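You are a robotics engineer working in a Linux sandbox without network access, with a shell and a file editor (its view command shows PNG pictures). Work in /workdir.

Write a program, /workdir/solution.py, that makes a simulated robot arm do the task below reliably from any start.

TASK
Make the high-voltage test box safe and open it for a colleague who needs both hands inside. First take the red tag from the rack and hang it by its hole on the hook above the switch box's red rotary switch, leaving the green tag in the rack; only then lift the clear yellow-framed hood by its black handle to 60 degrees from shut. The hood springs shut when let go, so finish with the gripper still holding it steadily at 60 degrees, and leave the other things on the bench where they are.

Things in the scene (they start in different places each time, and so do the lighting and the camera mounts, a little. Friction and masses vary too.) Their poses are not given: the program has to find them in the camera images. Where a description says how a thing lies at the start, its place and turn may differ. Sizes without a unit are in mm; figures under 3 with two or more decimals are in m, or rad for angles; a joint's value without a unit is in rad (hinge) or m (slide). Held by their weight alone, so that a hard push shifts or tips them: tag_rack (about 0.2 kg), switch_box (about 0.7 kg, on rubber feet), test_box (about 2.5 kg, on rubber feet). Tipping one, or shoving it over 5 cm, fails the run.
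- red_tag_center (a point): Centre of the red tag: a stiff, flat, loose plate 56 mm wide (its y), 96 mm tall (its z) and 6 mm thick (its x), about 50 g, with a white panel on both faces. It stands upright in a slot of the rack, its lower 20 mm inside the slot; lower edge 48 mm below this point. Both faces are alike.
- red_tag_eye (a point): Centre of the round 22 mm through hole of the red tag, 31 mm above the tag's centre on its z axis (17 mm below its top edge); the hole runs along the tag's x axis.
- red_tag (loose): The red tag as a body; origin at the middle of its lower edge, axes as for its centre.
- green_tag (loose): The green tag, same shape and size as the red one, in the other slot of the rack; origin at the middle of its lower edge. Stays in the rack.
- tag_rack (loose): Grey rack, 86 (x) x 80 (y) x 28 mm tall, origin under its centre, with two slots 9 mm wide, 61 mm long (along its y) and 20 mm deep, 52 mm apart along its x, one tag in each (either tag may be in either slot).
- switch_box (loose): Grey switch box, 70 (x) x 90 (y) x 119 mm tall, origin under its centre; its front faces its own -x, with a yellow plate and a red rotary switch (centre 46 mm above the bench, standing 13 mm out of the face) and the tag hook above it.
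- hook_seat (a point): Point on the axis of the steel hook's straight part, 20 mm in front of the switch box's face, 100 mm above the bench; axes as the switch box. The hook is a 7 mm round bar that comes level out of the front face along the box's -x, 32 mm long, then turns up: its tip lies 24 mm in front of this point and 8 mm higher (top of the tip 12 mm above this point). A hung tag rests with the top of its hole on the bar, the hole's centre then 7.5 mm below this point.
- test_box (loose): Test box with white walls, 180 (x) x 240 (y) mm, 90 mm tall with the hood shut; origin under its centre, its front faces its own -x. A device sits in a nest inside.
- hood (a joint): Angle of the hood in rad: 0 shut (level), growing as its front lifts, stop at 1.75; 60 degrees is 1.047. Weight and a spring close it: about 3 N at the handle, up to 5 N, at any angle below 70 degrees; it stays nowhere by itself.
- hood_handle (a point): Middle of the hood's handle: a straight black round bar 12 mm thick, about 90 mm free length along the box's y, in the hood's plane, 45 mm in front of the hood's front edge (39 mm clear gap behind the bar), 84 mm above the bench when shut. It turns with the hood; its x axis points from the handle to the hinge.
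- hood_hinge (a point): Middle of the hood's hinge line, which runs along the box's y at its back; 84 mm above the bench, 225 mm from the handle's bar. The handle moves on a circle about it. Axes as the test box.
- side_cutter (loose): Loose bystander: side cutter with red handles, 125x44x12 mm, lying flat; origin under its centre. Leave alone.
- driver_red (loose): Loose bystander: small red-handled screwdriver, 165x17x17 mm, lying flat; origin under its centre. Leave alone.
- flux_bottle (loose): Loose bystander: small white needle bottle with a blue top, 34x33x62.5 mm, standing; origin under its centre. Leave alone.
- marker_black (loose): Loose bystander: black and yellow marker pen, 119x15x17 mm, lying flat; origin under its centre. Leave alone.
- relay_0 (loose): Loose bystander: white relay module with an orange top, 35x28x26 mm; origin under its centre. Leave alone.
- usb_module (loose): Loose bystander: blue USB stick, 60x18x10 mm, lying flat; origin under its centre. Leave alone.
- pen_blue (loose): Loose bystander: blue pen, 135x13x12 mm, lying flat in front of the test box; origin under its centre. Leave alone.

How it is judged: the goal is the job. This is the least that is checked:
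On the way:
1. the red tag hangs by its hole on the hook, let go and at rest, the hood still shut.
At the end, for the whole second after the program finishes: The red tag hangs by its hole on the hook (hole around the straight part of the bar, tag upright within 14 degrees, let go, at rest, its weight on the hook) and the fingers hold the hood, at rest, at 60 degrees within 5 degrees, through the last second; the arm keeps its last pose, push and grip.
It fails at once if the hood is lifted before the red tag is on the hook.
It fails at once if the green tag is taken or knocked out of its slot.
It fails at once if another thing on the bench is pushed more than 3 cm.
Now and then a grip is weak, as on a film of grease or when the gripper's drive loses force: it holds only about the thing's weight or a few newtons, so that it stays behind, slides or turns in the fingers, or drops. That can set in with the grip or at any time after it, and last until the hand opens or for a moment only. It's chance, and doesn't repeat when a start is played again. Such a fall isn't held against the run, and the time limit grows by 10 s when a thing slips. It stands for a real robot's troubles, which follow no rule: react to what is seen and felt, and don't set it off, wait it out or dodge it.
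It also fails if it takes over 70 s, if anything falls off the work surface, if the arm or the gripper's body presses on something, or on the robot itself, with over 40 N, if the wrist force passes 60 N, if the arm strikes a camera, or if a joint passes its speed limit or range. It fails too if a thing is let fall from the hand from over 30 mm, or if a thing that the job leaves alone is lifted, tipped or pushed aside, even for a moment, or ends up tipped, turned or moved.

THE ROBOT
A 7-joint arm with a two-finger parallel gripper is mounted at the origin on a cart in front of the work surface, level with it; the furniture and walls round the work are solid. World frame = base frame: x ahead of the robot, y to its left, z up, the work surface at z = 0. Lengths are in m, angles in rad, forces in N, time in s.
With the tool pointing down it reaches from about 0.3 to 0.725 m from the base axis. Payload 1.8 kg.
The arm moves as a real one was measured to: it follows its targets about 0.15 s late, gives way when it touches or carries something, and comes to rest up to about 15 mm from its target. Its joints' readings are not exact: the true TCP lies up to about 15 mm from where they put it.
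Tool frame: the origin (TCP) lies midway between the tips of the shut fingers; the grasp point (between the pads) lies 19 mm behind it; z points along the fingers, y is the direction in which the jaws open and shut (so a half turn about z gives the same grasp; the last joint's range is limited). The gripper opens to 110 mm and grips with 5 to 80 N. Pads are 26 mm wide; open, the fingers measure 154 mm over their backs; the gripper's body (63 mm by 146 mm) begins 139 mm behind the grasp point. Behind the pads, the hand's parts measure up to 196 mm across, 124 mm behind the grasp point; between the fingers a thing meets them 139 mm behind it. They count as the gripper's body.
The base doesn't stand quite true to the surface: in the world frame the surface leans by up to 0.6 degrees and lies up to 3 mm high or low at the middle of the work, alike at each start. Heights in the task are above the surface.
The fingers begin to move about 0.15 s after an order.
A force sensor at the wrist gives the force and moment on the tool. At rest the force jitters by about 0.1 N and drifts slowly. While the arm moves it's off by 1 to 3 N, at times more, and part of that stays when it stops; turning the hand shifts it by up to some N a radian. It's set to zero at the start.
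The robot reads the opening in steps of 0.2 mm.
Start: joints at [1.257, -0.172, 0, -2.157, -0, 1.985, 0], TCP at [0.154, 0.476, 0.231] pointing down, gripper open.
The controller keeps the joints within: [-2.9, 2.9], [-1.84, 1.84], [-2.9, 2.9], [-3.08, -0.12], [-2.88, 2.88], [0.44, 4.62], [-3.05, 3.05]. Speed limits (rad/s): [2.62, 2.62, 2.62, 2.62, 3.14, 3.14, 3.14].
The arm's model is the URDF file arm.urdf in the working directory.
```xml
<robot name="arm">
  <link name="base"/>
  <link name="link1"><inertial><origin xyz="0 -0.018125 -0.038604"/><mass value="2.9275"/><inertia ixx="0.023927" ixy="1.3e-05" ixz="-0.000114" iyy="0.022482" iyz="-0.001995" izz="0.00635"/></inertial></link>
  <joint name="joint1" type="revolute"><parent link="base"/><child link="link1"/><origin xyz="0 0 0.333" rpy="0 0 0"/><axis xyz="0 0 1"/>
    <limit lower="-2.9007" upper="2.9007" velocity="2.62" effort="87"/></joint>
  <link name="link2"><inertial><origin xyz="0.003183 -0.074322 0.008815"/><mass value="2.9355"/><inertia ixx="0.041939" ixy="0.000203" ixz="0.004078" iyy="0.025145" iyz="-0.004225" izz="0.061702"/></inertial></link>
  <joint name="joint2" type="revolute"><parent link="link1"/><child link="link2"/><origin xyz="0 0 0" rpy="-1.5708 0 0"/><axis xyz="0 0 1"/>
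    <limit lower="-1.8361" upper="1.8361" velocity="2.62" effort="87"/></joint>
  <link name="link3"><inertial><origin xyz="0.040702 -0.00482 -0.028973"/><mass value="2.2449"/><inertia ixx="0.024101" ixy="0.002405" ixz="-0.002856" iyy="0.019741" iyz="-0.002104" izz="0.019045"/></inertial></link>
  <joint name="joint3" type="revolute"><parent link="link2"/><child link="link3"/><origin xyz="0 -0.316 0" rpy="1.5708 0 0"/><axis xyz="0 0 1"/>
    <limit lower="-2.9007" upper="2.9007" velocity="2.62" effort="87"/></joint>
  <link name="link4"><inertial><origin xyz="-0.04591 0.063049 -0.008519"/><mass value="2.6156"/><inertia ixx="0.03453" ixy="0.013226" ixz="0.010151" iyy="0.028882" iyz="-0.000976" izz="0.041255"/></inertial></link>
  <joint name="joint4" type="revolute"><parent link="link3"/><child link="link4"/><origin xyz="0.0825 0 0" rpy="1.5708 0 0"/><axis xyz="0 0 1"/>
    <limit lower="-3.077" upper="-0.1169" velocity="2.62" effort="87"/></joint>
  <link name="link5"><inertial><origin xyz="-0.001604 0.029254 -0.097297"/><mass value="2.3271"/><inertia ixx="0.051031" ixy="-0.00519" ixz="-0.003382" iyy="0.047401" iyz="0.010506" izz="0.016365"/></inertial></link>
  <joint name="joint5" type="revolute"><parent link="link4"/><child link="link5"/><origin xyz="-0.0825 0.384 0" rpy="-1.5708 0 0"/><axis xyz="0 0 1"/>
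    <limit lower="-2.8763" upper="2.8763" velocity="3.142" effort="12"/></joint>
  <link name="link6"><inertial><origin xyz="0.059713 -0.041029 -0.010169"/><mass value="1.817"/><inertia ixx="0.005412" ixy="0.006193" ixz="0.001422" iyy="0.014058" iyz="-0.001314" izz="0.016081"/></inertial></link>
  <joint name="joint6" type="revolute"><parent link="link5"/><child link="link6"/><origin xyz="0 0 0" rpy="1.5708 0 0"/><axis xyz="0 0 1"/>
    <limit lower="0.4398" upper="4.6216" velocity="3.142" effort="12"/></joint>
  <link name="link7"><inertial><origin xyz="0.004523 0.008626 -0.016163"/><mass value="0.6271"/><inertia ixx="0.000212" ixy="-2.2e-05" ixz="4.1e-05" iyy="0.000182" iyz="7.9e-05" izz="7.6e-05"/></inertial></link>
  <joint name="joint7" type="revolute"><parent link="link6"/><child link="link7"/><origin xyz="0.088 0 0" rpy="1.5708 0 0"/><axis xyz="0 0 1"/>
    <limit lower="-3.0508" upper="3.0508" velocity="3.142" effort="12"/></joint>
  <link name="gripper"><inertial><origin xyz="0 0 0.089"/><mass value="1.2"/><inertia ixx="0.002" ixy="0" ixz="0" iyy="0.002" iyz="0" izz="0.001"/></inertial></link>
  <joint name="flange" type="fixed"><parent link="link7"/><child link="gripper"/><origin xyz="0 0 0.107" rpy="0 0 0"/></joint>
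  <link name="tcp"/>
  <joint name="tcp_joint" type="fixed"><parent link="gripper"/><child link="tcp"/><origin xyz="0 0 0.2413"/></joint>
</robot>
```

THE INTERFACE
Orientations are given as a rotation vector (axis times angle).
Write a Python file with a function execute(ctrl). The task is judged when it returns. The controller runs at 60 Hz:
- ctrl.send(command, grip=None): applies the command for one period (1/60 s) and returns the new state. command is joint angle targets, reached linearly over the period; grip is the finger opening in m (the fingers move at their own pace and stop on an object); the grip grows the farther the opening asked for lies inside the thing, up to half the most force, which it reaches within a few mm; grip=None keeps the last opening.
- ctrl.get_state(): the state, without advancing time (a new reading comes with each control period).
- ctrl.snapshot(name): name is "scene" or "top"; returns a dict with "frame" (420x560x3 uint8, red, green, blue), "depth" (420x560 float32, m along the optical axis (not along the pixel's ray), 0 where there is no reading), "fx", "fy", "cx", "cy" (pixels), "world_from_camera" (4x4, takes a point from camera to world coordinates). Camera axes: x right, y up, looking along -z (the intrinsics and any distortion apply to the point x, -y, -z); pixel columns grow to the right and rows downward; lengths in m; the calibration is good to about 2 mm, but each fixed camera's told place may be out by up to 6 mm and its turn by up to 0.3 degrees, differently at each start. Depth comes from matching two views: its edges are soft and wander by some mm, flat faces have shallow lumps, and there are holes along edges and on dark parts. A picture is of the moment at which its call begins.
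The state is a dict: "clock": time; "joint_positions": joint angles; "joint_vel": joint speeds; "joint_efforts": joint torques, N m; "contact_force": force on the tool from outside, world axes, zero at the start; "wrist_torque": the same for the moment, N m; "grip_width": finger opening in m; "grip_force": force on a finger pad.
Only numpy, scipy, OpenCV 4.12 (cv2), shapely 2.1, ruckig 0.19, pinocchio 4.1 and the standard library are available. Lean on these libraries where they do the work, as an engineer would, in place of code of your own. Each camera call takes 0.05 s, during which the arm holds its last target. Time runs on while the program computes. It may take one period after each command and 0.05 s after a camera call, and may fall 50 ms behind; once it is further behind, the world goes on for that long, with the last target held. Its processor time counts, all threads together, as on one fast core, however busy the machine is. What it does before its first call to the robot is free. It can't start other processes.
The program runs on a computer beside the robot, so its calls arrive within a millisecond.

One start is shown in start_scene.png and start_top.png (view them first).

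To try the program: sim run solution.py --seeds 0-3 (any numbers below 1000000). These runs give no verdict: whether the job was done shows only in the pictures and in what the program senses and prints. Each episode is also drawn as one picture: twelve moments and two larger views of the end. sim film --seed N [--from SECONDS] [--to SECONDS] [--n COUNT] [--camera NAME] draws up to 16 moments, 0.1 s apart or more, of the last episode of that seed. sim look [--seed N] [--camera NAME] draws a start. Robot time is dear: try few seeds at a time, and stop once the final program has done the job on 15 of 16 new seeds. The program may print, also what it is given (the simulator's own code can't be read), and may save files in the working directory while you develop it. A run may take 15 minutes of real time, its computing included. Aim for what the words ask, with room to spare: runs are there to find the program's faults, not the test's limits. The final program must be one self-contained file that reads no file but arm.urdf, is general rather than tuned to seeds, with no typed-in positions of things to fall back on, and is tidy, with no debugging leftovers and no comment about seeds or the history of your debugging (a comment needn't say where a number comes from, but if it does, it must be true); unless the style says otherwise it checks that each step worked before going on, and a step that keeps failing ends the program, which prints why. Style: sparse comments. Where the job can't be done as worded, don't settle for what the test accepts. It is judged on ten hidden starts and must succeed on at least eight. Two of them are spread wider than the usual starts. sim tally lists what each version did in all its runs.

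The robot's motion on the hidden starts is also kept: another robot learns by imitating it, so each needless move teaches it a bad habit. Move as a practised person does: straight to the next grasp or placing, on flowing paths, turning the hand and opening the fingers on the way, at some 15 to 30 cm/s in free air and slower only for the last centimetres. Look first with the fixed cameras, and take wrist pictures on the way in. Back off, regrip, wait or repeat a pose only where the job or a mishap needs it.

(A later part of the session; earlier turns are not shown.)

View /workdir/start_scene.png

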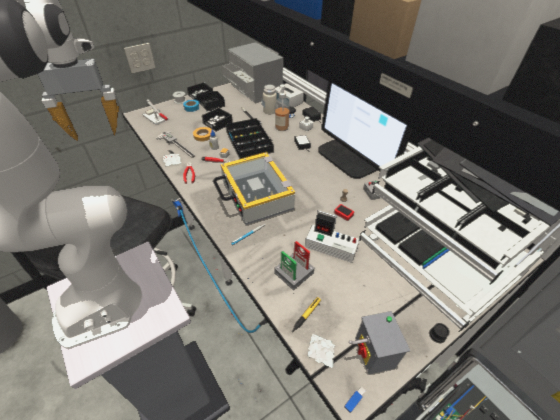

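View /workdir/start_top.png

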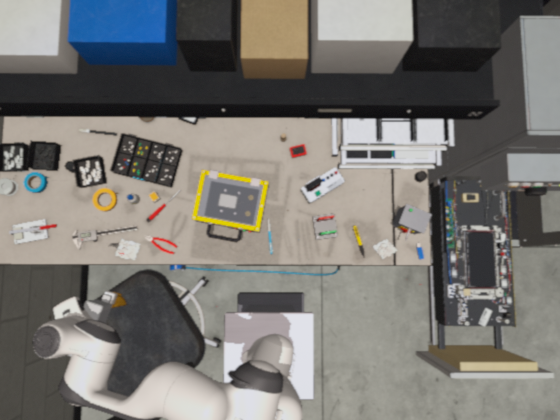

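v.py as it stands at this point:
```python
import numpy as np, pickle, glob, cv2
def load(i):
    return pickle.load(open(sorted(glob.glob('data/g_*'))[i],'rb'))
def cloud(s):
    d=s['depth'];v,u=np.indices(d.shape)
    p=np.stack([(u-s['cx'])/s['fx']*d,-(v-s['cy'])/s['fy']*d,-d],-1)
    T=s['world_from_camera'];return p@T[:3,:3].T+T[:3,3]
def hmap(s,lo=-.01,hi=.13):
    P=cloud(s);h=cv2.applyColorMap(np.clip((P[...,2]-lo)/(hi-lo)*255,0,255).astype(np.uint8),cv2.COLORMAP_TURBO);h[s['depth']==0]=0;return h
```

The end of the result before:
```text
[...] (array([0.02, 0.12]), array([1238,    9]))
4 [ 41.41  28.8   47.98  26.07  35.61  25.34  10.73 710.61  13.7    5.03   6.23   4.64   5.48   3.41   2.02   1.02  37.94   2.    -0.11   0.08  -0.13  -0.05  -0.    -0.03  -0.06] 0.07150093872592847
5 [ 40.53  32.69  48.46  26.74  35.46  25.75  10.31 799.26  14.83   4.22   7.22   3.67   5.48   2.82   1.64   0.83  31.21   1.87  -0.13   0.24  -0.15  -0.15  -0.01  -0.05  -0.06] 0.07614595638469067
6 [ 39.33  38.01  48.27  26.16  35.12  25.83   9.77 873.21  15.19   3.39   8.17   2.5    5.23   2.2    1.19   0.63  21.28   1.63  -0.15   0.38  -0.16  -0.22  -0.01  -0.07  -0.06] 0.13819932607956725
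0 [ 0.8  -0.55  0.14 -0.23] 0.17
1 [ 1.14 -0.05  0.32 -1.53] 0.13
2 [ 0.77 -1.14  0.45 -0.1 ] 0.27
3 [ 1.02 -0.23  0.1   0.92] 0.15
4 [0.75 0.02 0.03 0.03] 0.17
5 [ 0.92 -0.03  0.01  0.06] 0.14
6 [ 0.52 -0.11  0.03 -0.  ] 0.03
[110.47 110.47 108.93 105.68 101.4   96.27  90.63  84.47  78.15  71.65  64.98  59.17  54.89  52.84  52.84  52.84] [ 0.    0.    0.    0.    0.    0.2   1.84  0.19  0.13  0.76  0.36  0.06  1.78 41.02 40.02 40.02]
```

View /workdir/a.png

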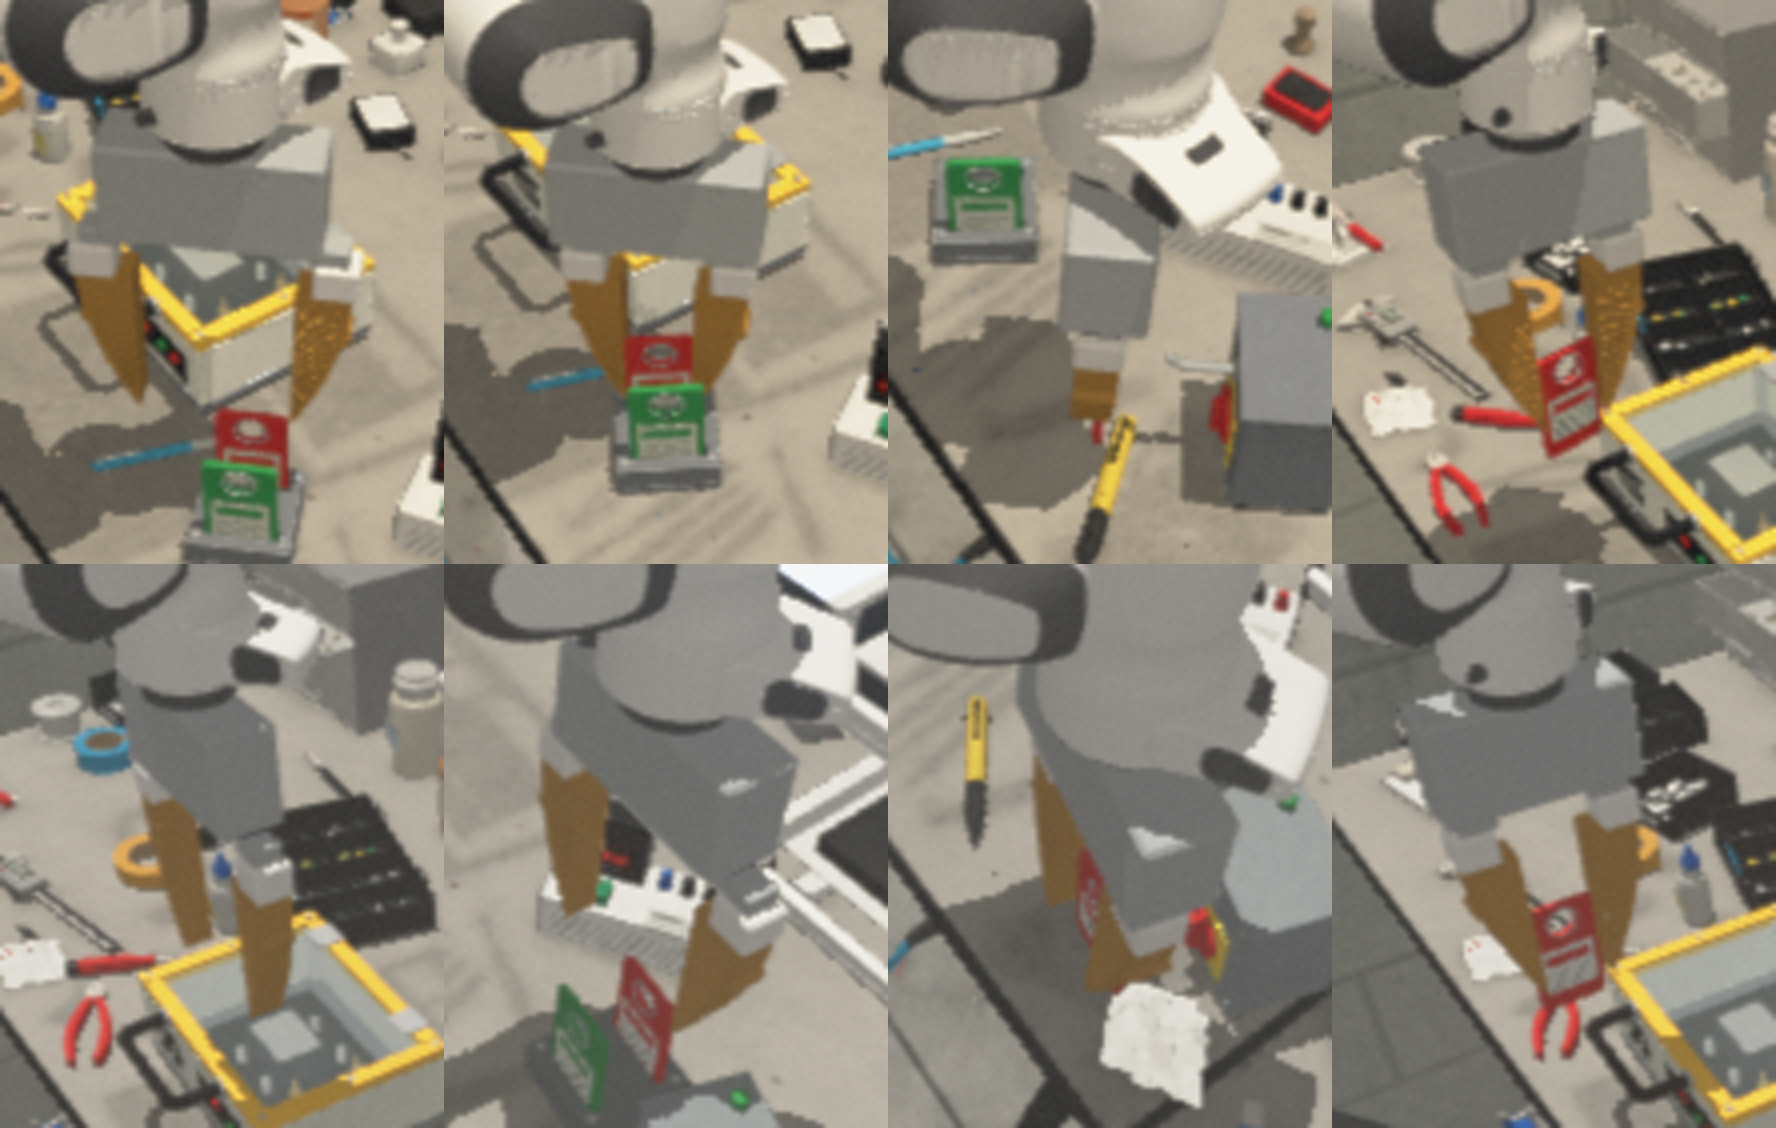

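```bash
cd /workdir; mkdir -p src; cat > src/a_vision.py <<'E'
"""Hang the red tag on the switch box's hook, then hold the test box's hood open at 60 degrees.

Poses are kept in a bench frame: the scene camera's world, levelled so that the bench is z = 0.
The hand is located by the same camera as the things, so the camera's own error cancels.
"""
from collections import deque

import cv2
import numpy as np
import pinocchio as pin
from scipy.interpolate import BSpline
from scipy.ndimage import gaussian_filter1d

DT = 1 / 60
UP = np.array([0.0, 0.0, 1.0])

TAG_SIZE = np.array([0.006, 0.056, 0.096])
TAG_EYE = 0.031
TAG_IN_RACK = 0.056  # height of a racked tag's centre
SLOT_PITCH = 0.052
SWITCH_SIZE = np.array([0.070, 0.090, 0.119])
HOOK_HEIGHT = 0.100
HOOK_BEND, HOOK_TIP, HOOK_RISE = 0.032, 0.044, 0.008
HINGE = np.array([0.090, 0.0, 0.084])
HANDLE_RADIUS = 0.225
HOOD_GOAL = np.radians(60)
PAD_CENTRE = 0.019


class Failure(Exception):
    """A step that could not be done."""


def pose(xyz=(0, 0, 0), yaw=0.0, pitch=0.0, roll=0.0):
    T = np.eye(4)
    T[:3, :3] = pin.rpy.rpyToMatrix(float(roll), float(pitch), float(yaw))
    T[:3, 3] = xyz
    return T


def nudge(six):
    T = np.eye(4)
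    T[:3, :3] = pin.exp3(np.asarray(six[3:], float))
    T[:3, 3] = six[:3]
    return T


def apply(T, points):
    return np.asarray(points) @ T[:3, :3].T + T[:3, 3]


def shifted(T, offset):
    T = T.copy()
    T[:3, 3] += offset
    return T


def heading(T):
    return np.arctan2(T[1, 0], T[0, 0])


def ramp(x, lo, hi):
    return np.clip((x - lo) / (hi - lo), 0, 1)


def unit(v):
    return v / (np.linalg.norm(v, axis=-1, keepdims=True) + 1e-12)


def colour_match(rgb, colour):
    """How well white-balanced pixels match a named colour, from 0 to 1."""
    r, g, b = np.moveaxis(np.log(rgb + 8), -1, 0)
    if colour == "red":
        return ramp(r - g, 0.25, 0.55) * ramp(g - b, 0.45, 0.25)
    if colour == "green":
        return ramp(g - r, 0.12, 0.35) * ramp(g - b, 0.0, 0.15)
    if colour == "yellow":
        return ramp(g - b, 0.35, 0.65) * ramp(r - g, 0.5, 0.35)
    if colour == "amber":
        return ramp(g - b, 0.15, 0.35) * ramp(r - g, 0.7, 0.5) * ramp(r - g, 0.0, 0.12)
    return ramp(np.maximum(abs(r - g), abs(g - b)), 0.35, 0.2)


class View:
    """One colour and depth picture, placed in the bench frame."""

    def __init__(self, snap, correction=np.eye(4), white=(1, 1, 1)):
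        self.rgb = snap["frame"] * np.float32(white)
        self.depth = snap["depth"]
        self.focal = np.array([snap["fx"], -snap["fy"]])
        self.centre = np.array([snap["cx"], snap["cy"]])
        self.T = correction @ snap["world_from_camera"]
        self.eye = self.T[:3, 3]

    def project(self, points):
        p = (points - self.eye) @ self.T[:3, :3]
        return self.centre + self.focal * p[..., :2] / -p[..., 2:], -p[..., 2]

    def rays(self, uv):
        xy = (uv - self.centre) / self.focal
        return np.concatenate([xy, -np.ones_like(xy[..., :1])], -1) @ self.T[:3, :3].T

    def points(self, mask):
        v, u = np.nonzero(mask & (self.depth > 0))
        return self.eye + self.rays(np.c_[u, v]) * self.depth[v, u, None]

    def on_level(self, mask, height):
        rays = self.rays(np.argwhere(mask)[:, ::-1])
        return self.eye + rays * (height - self.eye[2]) / rays[:, 2:]

    def heights(self):
        x = (np.arange(self.depth.shape[1]) - self.centre[0]) / self.focal[0]
        y = (np.arange(self.depth.shape[0]) - self.centre[1]) / self.focal[1]
        slope = self.T[2, 0] * x + self.T[2, 1] * y[:, None] - self.T[2, 2]
        return np.where(self.depth > 0, self.eye[2] + self.depth * slope, -1.0)

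    def colour_at(self, uv):
        return cv2.remap(self.rgb, uv.astype(np.float32), None, cv2.INTER_LINEAR)

    def depth_at(self, uv):
        u, v = np.clip(np.rint(uv).astype(int), 0, np.array(self.depth.shape[::-1]) - 1).T
        return self.depth[v, u], np.c_[u, v]


class Solid:
    """A convex (y, z) outline extruded along x, with sample points on its edges and faces."""

    def __init__(self, outline, half, colour, step, z_from=-1.0, use_depth=True):
        outline = np.array(outline, float)
        n = len(outline)
        self.colour = colour
        self.corners = np.vstack([np.c_[np.full(n, s * half), outline] for s in (-1, 1)])
        sides = np.roll(outline, -1, 0) - outline
        normals = unit(np.c_[np.zeros(n), sides[:, 1], -sides[:, 0]])
        normals *= np.sign(normals[0, 1:] @ (outline[0] - outline.mean(0)))
        self.normals = np.vstack([normals, [-1, 0, 0], [1, 0, 0]])
        self.offsets = (self.corners @ self.normals.T).max(0)

        rows = []
        for i in range(n):
            j = (i + 1) % n
            for a, b, f, g in ((i, j, i, n), (n + i, n + j, i, n + 1), (j, n + j, i, j)):
                span = self.corners[b] - self.corners[a]
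                count = max(2, round(np.linalg.norm(span) / step))
                rows += [(*(self.corners[a] + span * (k + 0.5) / count), *unit(span), f, g)
                         for k in range(count)]
        rows = np.array(rows)
        rows = rows[rows[:, 2] > z_from]
        self.edge_points, self.edge_dirs, self.edge_faces = rows[:, :3], rows[:, 3:6], rows[:, 6:].astype(int)

        points, faces = [np.zeros((0, 3))], [np.zeros(0, int)]
        grid = np.mgrid[-12:13, -12:13].reshape(2, -1).T * 1.5 * step
        for f, normal in enumerate(self.normals if use_depth else []):
            middle = self.corners[abs(self.corners @ normal - self.offsets[f]) < 1e-6].mean(0)
            across = np.array([0.0, 1.0, 0.0] if f >= n else [1.0, 0.0, 0.0])
            p = middle + grid @ [across, np.cross(normal, across)]
            inside = np.delete(p @ self.normals.T - self.offsets, f, 1).max(1) < -0.007
            points.append(p[inside & (p[:, 2] > z_from)])
            faces.append(np.full(len(points[-1]), f))
        self.face_points, self.face_ids = np.vstack(points), np.concatenate(faces)

    @classmethod
    def box(cls, size, z_mid, colour, step, **options):
        y, z = size[1] / 2, size[2] / 2
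        outline = [(-y, z_mid - z), (y, z_mid - z), (y, z_mid + z), (-y, z_mid + z)]
        return cls(outline, size[0] / 2, colour, step, **options)

    def hides(self, T, eye, points, margin):
        start = (eye - T[:3, 3]) @ T[:3, :3]
        rate = (points - eye) @ (T[:3, :3] @ self.normals.T) + 1e-12
        t = (self.offsets + margin - self.normals @ start) / rate
        enter, leave = np.where(rate < 0, t, 0).max(1), np.where(rate > 0, t, 9).min(1)
        return (enter < leave) & (enter < 0.995)


def unhidden(view, parts, index, points, margin):
    seen = np.ones(len(points), bool)
    for k, (solid, T) in enumerate(parts):
        if k != index:
            seen &= ~solid.hides(T, view.eye, points, margin)
    return seen


def match_edges(view, parts, index, reach):
    """Pair a solid's visible edges with colour steps; each pair is a plane its point must lie in."""
    solid, T = parts[index]
    R = T[:3, :3]
    points = apply(T, solid.edge_points)
    normals = (solid.normals @ R.T)[solid.edge_faces]
    facing = np.einsum("nkj,nj->nk", normals, unit(view.eye - points))
    keep = (facing > 0).sum(1) == 1
    if solid.colour == "grey":
        keep |= (facing > 0.3).all(1)
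    uv, distance = view.project(points)
    measured, _ = view.depth_at(uv)
    keep &= ((measured == 0) | (measured > distance - 0.04)) & unhidden(view, parts, index, points, 0.002)
    if not keep.any():
        return np.zeros((0, 8)), 0
    points, uv, distance = points[keep], uv[keep], distance[keep]
    along = unit(view.project(points + 0.001 * solid.edge_dirs[keep] @ R.T)[0] - uv)
    out = along[:, ::-1] * [1, -1]
    out *= np.sign(((uv - view.project(apply(T, solid.corners.mean(0)))[0]) * out).sum(1))[:, None]

    steps = np.arange(-reach - 1.5, reach + 1.6, 0.5)
    profile = view.colour_at(uv[:, None] + steps[:, None] * out[:, None])
    change = profile[:, 3:-1] - profile[:, 1:-3]
    change = (change + profile[:, 4:] - profile[:, 2:-2] + profile[:, 2:-2] - profile[:, :-4]) / 3
    change = profile[:, 3:-1] - profile[:, 1:-3] if False else change
    if solid.colour != "grey":
        change = change - 0.8 * change.mean(2, keepdims=True)
    strength = np.linalg.norm(change, axis=2)
    match = colour_match(profile, solid.colour)
    gate = match[:, :-6] * (1 if solid.colour == "grey" else 1 - 0.8 * match[:, 6:])
    peak = (strength[:, 1:-1] >= strength[:, :-2]) & (strength[:, 1:-1] > strength[:, 2:])
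    score = np.minimum(strength[:, 1:-1], 40) * gate * peak * np.exp(-0.5 * (steps[3:-3] / reach) ** 2)
    best, rows = score.argmax(1), np.arange(len(uv))
    a, b, c = (strength[rows, best + k] for k in range(3))
    found = uv + out * (steps[best + 3] + 0.25 * (a - c) / np.minimum(a - 2 * b + c, -1e-6))[:, None]
    normal = unit(np.cross(view.rays(found), view.rays(found + along)))
    pixel = distance / view.focal[0]
    pairs = np.c_[solid.edge_points[keep], normal, normal @ view.eye, 0.4 * pixel]
    return pairs[score[rows, best] > 4], len(uv)


def match_faces(view, parts, index):
    """Pair a solid's visible faces with depth readings, in the same form as match_edges."""
    solid, T = parts[index]
    points, normal = apply(T, solid.face_points), solid.normals[solid.face_ids] @ T[:3, :3].T
    uv, distance = view.project(points)
    measured, uv = view.depth_at(uv)
    keep = ((normal * unit(view.eye - points)).sum(1) > 0.3) & (abs(measured - distance) < 0.05)
    keep &= unhidden(view, parts, index, points, 0.005)
    offset = (normal * (view.eye + view.rays(uv) * measured[:, None])).sum(1)
    return np.c_[solid.face_points, normal, offset, np.full(len(points), 0.002)][keep]


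def fit(views, model, prior, cov, reaches=(5, 4, 3, 2, 2), start=None):
    """Fit the parameters of model(x) -> [(solid, pose)] to the views, given a Gaussian prior.

    Returns the parameters, their covariance and, per solid, (edge points matched, edge points in view).
    """
    x = np.array(prior if start is None else start, float)
    information = np.linalg.inv(cov)
    for reach in reaches:
        parts = model(x)
        poses = np.array([T for _, T in parts])
        slopes = np.array([[T for _, T in model(x + d)] for d in 1e-5 * np.eye(len(x))])
        slopes = (slopes - poses) / 1e-5
        errors, jacobians, edge_of = [], [], []
        support = np.zeros((len(parts), 2))
        for view in views:
            for k in range(len(parts)):
                edges, in_view = match_edges(view, parts, k, reach)
                pairs = np.vstack([edges, match_faces(view, parts, k)])
                local, normal, sigma = np.c_[pairs[:, :3], np.ones(len(pairs))], pairs[:, 3:6], pairs[:, 7]
                lever = (normal[:, :, None] * local[:, None]).reshape(-1, 12)
                errors.append((lever @ poses[k, :3].ravel() - pairs[:, 6]) / sigma)
                jacobians.append(lever @ slopes[:, k, :3].reshape(-1, 12).T / sigma[:, None])
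                edge_of.append(np.where(np.arange(len(pairs)) < len(edges), k, -1))
                support[k, 1] += in_view
        error, J, edge_of = np.concatenate(errors), np.vstack(jacobians), np.concatenate(edge_of)
        step = np.zeros(len(x))
        for width in (2.0 * reach, reach, 0.7 * reach):
            weight = 0.25 / (1 + ((error + J @ step) / width) ** 2) ** 2  # neighbours share their errors
            H = information + J.T @ (weight[:, None] * J)
            step = np.linalg.solve(H, information @ (prior - x) - J.T @ (weight * error))
        x += step
    good = (abs(error + J @ step) < 2) & (edge_of >= 0)
    support[:, 0] = np.bincount(edge_of[good], minlength=len(parts))
    return x, np.linalg.inv(H), support


def spread(*sigmas):
    return np.diag(np.square(sigmas))


RED_TAG = Solid.box(TAG_SIZE, 0, "red", 0.003, use_depth=False)
GREEN_TAG = Solid.box(TAG_SIZE, 0, "green", 0.003, use_depth=False)
RACK = Solid.box((0.086, 0.080, 0.028), 0.014, "grey", 0.005)
SWITCH_BOX = Solid.box(SWITCH_SIZE, SWITCH_SIZE[2] / 2, "grey", 0.004, z_from=0.015)
HOOD = Solid.box((0.180, 0.240, 0.012), 0, "yellow", 0.008, use_depth=False)
HAND_BODY = Solid.box((0.046, 0.146, 0.066), -0.192, "grey", 0.006)
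FINGER = Solid([(0, 0), (0.003, 0), (0.036, -0.095), (0.036, -0.122), (0, -0.122)], 0.013, "amber", 0.004, z_from=-0.09)
FINGER_MOUNT = Solid([(0.008, -0.118), (0.041, -0.118), (0.041, -0.16), (0.008, -0.16)], 0.014, "grey", 0.01, z_from=1)


def hand_parts(T, width):
    jaws = [T @ pose(yaw=a) @ pose((0, width / 2, 0)) for a in (0, np.pi)]
    return [(HAND_BODY, T)] + [(solid, jaw) for solid in (FINGER, FINGER_MOUNT) for jaw in jaws]


def hood_frame(box, angle):
    """Frame on the hinge that turns with the hood; the handle lies on its -x."""
    return box @ pose(HINGE, pitch=angle)


def level_bench(snap):
    """The correction that makes the bench z = 0 in this camera, and its white balance."""
    view = View(snap)
    mask = np.zeros(view.depth.shape, bool)
    mask[::3, ::3] = abs(view.heights()[::3, ::3]) < 0.025
    mask &= view.depth > 0
    points, colours = view.points(mask), view.rgb[mask]
    ahead = (points[:, 0] > 0.3) & (np.hypot(points[:, 0], points[:, 1]) < 0.85)
    points, colours = points[ahead], colours[ahead]
    A = np.c_[points[:, :2], np.ones(len(points))]
    flat = np.ones(len(points), bool)
    for tolerance in (0.008, 0.005, 0.003, 0.003, 0.003):
        plane = np.linalg.lstsq(A[flat], points[flat, 2], rcond=None)[0]
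        flat = abs(points[:, 2] - A @ plane) < tolerance
    grey = np.median(colours[flat], 0)
    return np.array([0, 0, -plane[2], -plane[1], plane[0], 0]), grey.mean() / grey


def blobs(mask, least):
    count, labels, stats, _ = cv2.connectedComponentsWithStats(mask.astype(np.uint8))
    return [labels == i for i in range(1, count) if stats[i, cv2.CC_STAT_AREA] >= least]


def find_flat_top(view, height, size, name):
    """(x, y, yaw) of the level rectangle at this height that best matches the size."""
    level = abs(view.heights() - height) < 0.009
    mask = cv2.morphologyEx(level.astype(np.uint8), cv2.MORPH_CLOSE, np.ones((3, 3)))
    found = []
    for blob in blobs(cv2.morphologyEx(mask, cv2.MORPH_OPEN, np.ones((7, 7))), 150):
        points = view.on_level(blob, height)[:, :2].astype(np.float32)
        centre, (a, b), degrees = cv2.minAreaRect(points)
        misfit = abs(min(a, b) - size[0]) + abs(max(a, b) - size[1])
        found.append((misfit, *centre, np.radians(degrees + 90 * (a > b))))
    if not found or min(found)[0] > 0.05:
        raise Failure(f"cannot see the {name}")
    return np.array(min(found)[1:])


def facing_robot(place):
    """The same (x, y, yaw), half-turned if need be so that its -x side faces the robot."""
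    bearing = np.arctan2(place[1], place[0])
    return np.array([place[0], place[1], bearing + (place[2] - bearing + np.pi / 2) % np.pi - np.pi / 2])


def on_bench(place):
    return pose((place[0], place[1], 0), place[2])


def find_rack(top):
    """(x, y, yaw) of the rack from its two upright tags, with the red one on its +x side."""
    heights = top.heights()
    near = cv2.dilate(((heights > 0.045) & (heights < 0.115)).astype(np.uint8), np.ones((5, 5))) > 0
    strips = {}
    for colour in ("red", "green"):
        mask = np.zeros_like(near)
        mask[near] = colour_match(top.rgb[near], colour) > 0.2
        strips[colour] = [top.on_level(blob, 0.09)[:, :2] for blob in blobs(mask, 12)]
    found = []
    for red in strips["red"]:
        for green in strips["green"]:
            scatter, axes = np.linalg.eigh(np.cov(np.vstack([red - red.mean(0), green - green.mean(0)]).T))
            gap = red.mean(0) - green.mean(0)
            normal = axes[:, 0] * np.sign(axes[:, 0] @ gap)
            misfit = np.linalg.norm(gap - SLOT_PITCH * normal) + abs(np.sqrt(12 * scatter[1]) - TAG_SIZE[1])
            found.append((misfit, *(red.mean(0) + green.mean(0)) / 2, np.arctan2(normal[1], normal[0])))
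    if not found or min(found)[0] > 0.035:
        raise Failure("cannot see the two tags in the rack")
    return np.array(min(found)[1:])


def rack_parts(x):
    """x: the rack's (x, y, yaw), then the (x, y) play of the red and the green tag in their slots."""
    rack = on_bench(x)
    return [(RED_TAG, rack @ pose((SLOT_PITCH / 2 + x[3], x[4], TAG_IN_RACK))),
            (GREEN_TAG, rack @ pose((-SLOT_PITCH / 2 + x[5], x[6], TAG_IN_RACK))), (RACK, rack)]


def switch_parts(x):
    return [(SWITCH_BOX, on_bench(x))]


def hood_parts(box, angle):
    return [(HOOD, hood_frame(box, angle) @ pose((-HINGE[0], 0, 0)))]


class Bench:
    """The cameras, and where the things stand."""

    def __init__(self, ctrl):
        self.ctrl = ctrl
        snaps = {name: ctrl.snapshot(name) for name in ("scene", "top")}
        levels = {name: level_bench(snap) for name, snap in snaps.items()}
        self.setup = {name: (nudge(level), white) for name, (level, white) in levels.items()}
        self.base_guess = (levels["scene"][0] + levels["top"][0]) / 2
        scene, top = (View(snaps[name], *self.setup[name]) for name in ("scene", "top"))

        loose = spread(0.01, 0.01, 0.15)
        rough = find_flat_top(top, SWITCH_SIZE[2], SWITCH_SIZE, "switch box")
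        fits = [fit([scene], switch_parts, facing_robot(rough + [0, 0, turn]), loose, (7, 5, 3, 2, 2))
                for turn in (0, np.pi / 2)]
        switch, _, support = max(fits, key=lambda result: result[2][0, 0])
        if support[0, 0] < 0.3 * support[0, 1]:
            raise Failure("cannot make out the switch box's edges")

        def shut_hood(x):
            return hood_parts(on_bench(x), 0)

        box_above = facing_robot(find_flat_top(top, HINGE[2] + 0.004, (0.180, 0.240), "test box"))
        box_above = fit([top], shut_hood, box_above, loose, (3, 2))[0]
        box = fit([scene], shut_hood, box_above, loose, (7, 5, 3, 2, 2))[0]
        self.switch, self.box = on_bench(switch), on_bench(box)

        # The two boxes tie the top camera to the scene camera.
        switch_above = fit([top], switch_parts, [*rough[:2], switch[2]], spread(0.003, 0.003, 0.01), (2, 2))[0]
        here, there = (box - switch)[:2], (box_above - switch_above)[:2]
        tie = pose(yaw=np.arctan2(here[1], here[0]) - np.arctan2(there[1], there[0]))
        tie[:2, 3] = (box + switch)[:2] / 2 - tie[:2, :2] @ (box_above + switch_above)[:2] / 2
        self.setup["top"] = (tie @ self.setup["top"][0], self.setup["top"][1])
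        top = View(snaps["top"], *self.setup["top"])

        self.rack = fit([scene, top], rack_parts, np.r_[find_rack(top), np.zeros(4)],
                        spread(0.004, 0.004, 0.08, 0.001, 0.0015, 0.001, 0.0015), (3, 2, 2))[0]
        self.first_scene, self.first_top = scene, top

    def look(self, name="scene"):
        return View(self.ctrl.snapshot(name), *self.setup[name])
E
sed -i '/if False else change/d' src/a_vision.py
cat > t1.py <<'E'
import sys,time;sys.path.insert(0,'src')
from v import load
import a_vision as A
from a_vision import *
np.set_printoptions(precision=4,suppress=True,linewidth=200)
class C:
    def __init__(s,g,k): s.g=g;s.k=k
    def snapshot(s,n): return s.g[n][s.k]
def draw(view,parts,w=40,S=380,c=None):
    c=view.project(np.mean([apply(T,s.corners).mean(0) for s,T in parts],0))[0].round() if c is None else c
    k=S/(2*w+1);im=cv2.resize(cv2.getRectSubPix(view.rgb.clip(0,255).astype(np.uint8),(2*w+1,2*w+1),tuple(c))[...,::-1],(S,S),interpolation=cv2.INTER_CUBIC)
    for i,(s,T) in enumerate(parts):
        e,_=match_edges(view,parts,i,2)
        P=apply(T,e[:,:3]);r=((P*e[:,3:6]).sum(1)-e[:,6])/e[:,7]
        for p,rr in zip(view.project(P)[0],r):
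            q=(p-c+w+.5)*k-.5;cv2.circle(im,tuple((q*16).astype(int).tolist()),18,(255,255,0) if abs(rr)<2 else (255,0,255),-1,cv2.LINE_AA,4)
    return im
if __name__=='__main__':
    f0=A.fit;L=[]
    def f(*a,**k): r=f0(*a,**k);L.append(r);return r
    A.fit=f;ims=[]
    for i in range(20):
        g=load(i);L.clear();t=time.process_time();b=Bench(C(g,0));t=time.process_time()-t;l=list(L);b2=Bench(C(g,1))
        print(i,'%.2f'%t,[r[2].astype(int).tolist() for r in l],'tie',((l[3][0]-l[2][0])*1000).round(1),((max(l[:2],key=lambda r:r[2][0,0])[0]-l[4][0])*1000).round(1),'rep',((b.switch-b2.switch)[:2,3]*1000).round(1),((b.rack-b2.rack)[:3]*1000).round(1),(b.rack[3:]*1000).round(1))
        ims.append(np.vstack([draw(b.first_scene,[(SWITCH_BOX,b.switch)]),draw(b.first_scene,rack_parts(b.rack),30),draw(b.first_top,rack_parts(b.rack),22),draw(b.first_scene,hood_parts(b.box,0),50)]))
    cv2.imwrite('a.png',np.hstack(ims[:5]))
    d=[g['scene'][k]['depth'] for k in (0,1)];e=np.where((d[0]>0)&(d[1]>0),d[0]-d[1],0)[290:330,240:270];print(e.std(),cv2.blur(e,(7,7)).std())
E
OMP_NUM_THREADS=1 OPENBLAS_NUM_THREADS=1 python t1.py
```

View /workdir/a.png

```text
0 0.32 [[[41, 109]], [[24, 114]], [[99, 108]], [[92, 108]], [[78, 92]], [[113, 138], [106, 148], [112, 151]]] tie [10.2 -3.2  5.2] [ 4.2 -2.   2. ] rep [-3.7  2.2] [-0.3  1.4 -7.9] [ 1.5  0.6  1.7 -0.7]
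1 0.29 [[[59, 105]], [[55, 114]], [[99, 108]], [[61, 108]], [[80, 92]], [[117, 145], [119, 148], [144, 172]]] tie [ 2.9 10.3 -2. ] [-0.6  6.2 -2. ] rep [-0.4  0.2] [-0.1 -0.  -3.3] [0.2 1.3 0.4 0.7]
2 0.26 [[[85, 132]], [[21, 138]], [[95, 108]], [[93, 108]], [[56, 92]], [[129, 148], [130, 148], [110, 156]]] tie [-3.   0.7  3.2] [-3.9 -4.8 -2.8] rep [-0.2  0.2] [-0.2 -0.1  4.4] [ 0.1 -0.1  0.4  0.6]
3 0.29 [[[65, 114]], [[55, 107]], [[97, 108]], [[51, 108]], [[82, 92]], [[109, 147], [124, 147], [117, 169]]] tie [-4.2  9.4  3.3] [-9.5  5.   0.5] rep [-0.5 -0.2] [-0.2 -0.2 -3. ] [1.2 1.9 1.4 1. ]
4 0.27 [[[66, 114]], [[38, 96]], [[98, 108]], [[71, 108]], [[82, 92]], [[119, 148], [114, 148], [131, 169]]] tie [ 4.   8.6 11.1] [ 4.7  2.2 -4.1] rep [0.2 0.1] [0.2 0.1 3.9] [1.4 2.  1.1 1.6]
5 0.22 [[[30, 92]], [[68, 114]], [[93, 108]], [[83, 108]], [[77, 92]], [[101, 143], [111, 148], [71, 144]]] tie [4.1 6.1 7.9] [ 4.   1.3 -1.5] rep [0.2 0. ] [-0.3 -0.6  0. ] [ 0.  -4.6  0.3 -2.5]
6 0.27 [[[77, 107]], [[57, 114]], [[92, 108]], [[87, 108]], [[78, 89]], [[116, 148], [103, 148], [94, 154]]] tie [ 6.8 12.4 -1. ] [2.8 6.5 2. ] rep [0.6 0.5] [ 0.2  0.1 -1.2] [-0.4 -2.1 -0.6 -1.4]
7 0.23 [[[66, 108]], [[34, 114]], [[98, 108]], [[52, 108]], [[80, 92]], [[113, 148], [108, 148], [113, 153]]] tie [-0.9  5.5 -4.5] [-9.  -0.8  0.3] rep [-0.1  0.2] [-0.1 -0.1 -0.8] [-0.8 -1.3 -0.8 -2.3]
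8 0.30 [[[41, 110]], [[43, 114]], [[98, 108]], [[90, 108]], [[30, 92]], [[114, 148], [99, 146], [128, 172]]] tie [3.9 1.1 0.2] [-7.5 -7.   0.5] rep [-4.7 -5.6] [-1.3 -1.4 -4.2] [-1.1 -1.9 -1.2 -2.9]
9 0.27 [[[62, 109]], [[53, 112]], [[94, 108]], [[81, 108]], [[64, 92]], [[120, 148], [110, 148], [103, 153]]] tie [10.7  7.6  2. ] [10.   0.3  1.1] rep [0.3 0.4] [-0.   0.   0.5] [-0.1 -1.8 -0.1 -1.4]
10 0.24 [[[92, 155]], [[36, 110]], [[96, 108]], [[53, 108]], [[86, 92]], [[112, 148], [122, 148], [116, 151]]] tie [-5.4  7.7  4.9] [-12.    4.5   0.2] rep [-0.4 -0.8] [-0.2 -0.2 -0.3] [ 0.1  0.9  0.1 -0.1]
11 0.24 [[[41, 110]], [[92, 155]], [[96, 108]], [[77, 108]], [[78, 92]], [[106, 148], [109, 148], [93, 137]]] tie [ 3.5  5.  -0.5] [-0.2  4.6  2.4] rep [-2.3  1.3] [-0.4 -0.3 -0.6] [0.4 0.5 0.3 0.6]
12 0.27 [[[0, 0]], [[0, 0]], [[95, 108]], [[52, 108]], [[32, 110]], [[110, 143], [126, 145], [83, 168]]] tie [ 2.2 -1.2  6.1] [ 0.3 -4.8 -0.7] rep [ 695.7 -499.7] [1.5 2.3 3. ] [ 0.1  1.6 -0.2  0.9]
13 0.25 [[[89, 110]], [[48, 114]], [[87, 108]], [[80, 108]], [[77, 92]], [[127, 148], [129, 148], [106, 154]]] tie [ 2.5 -0.5 -0.6] [ 0.  -1.5 -5.3] rep [-0.2 -0. ] [-0.1 -0.2 -1.6] [0.2 1.9 0.5 1.9]
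14 0.26 [[[54, 110]], [[34, 158]], [[99, 108]], [[55, 108]], [[74, 92]], [[65, 148], [76, 148], [113, 169]]] tie [-3.8  3.1  1. ] [-13.6   2.5   5. ] rep [-4.2  1.9] [ -3.1   8.4 -10.2] [1.2 0.6 1.  1.4]
15 0.22 [[[87, 157]], [[32, 157]], [[94, 108]], [[90, 108]], [[81, 92]], [[102, 148], [116, 148], [152, 174]]] tie [ 6.4 -2.1 -6.1] [-2.  -3.7  1.9] rep [-1.   0.9] [-0.1  0.2 -1.8] [-0.2  0.2 -0.1 -0.5]
16 0.30 [[[96, 147]], [[25, 143]], [[99, 108]], [[54, 108]], [[81, 92]], [[117, 148], [112, 148], [76, 152]]] tie [6.3 0.2 4.2] [ 4.2  2.  -1.7] rep [0.4 0.2] [-1.7 -0.5 22.9] [-0.3 -0.7 -0.  -0.6]
17 0.24 [[[98, 149]], [[49, 143]], [[97, 108]], [[66, 108]], [[71, 92]], [[101, 148], [108, 148], [99, 159]]] tie [12.3 14.1 -0.8] [ 5.7  8.7 -2. ] rep [0.8 1.1] [ 0.3  0.1 -0.6] [0.3 1.8 0.6 1.9]
18 0.29 [[[56, 107]], [[42, 114]], [[99, 108]], [[71, 108]], [[75, 92]], [[124, 150], [128, 150], [126, 158]]] tie [-8.7 -2.4 -1.2] [-14.2  -2.8  -2.1] rep [ 1.2 -1.6] [  -0.2   -0.6 6285.2] [-0.1 -1.6 -0.  -2.3]
19 0.22 [[[65, 152]], [[36, 157]], [[100, 108]], [[83, 108]], [[66, 92]], [[116, 148], [123, 148], [131, 171]]] tie [ 3.2 -6.3 -5.5] [-3.9 -8.5 -0.6] rep [-0.5  0.8] [-0.2 -0.2 -1.9] [ 0.4  0.3  0.6 -0.4]
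0.00637767 0.0018523948
```

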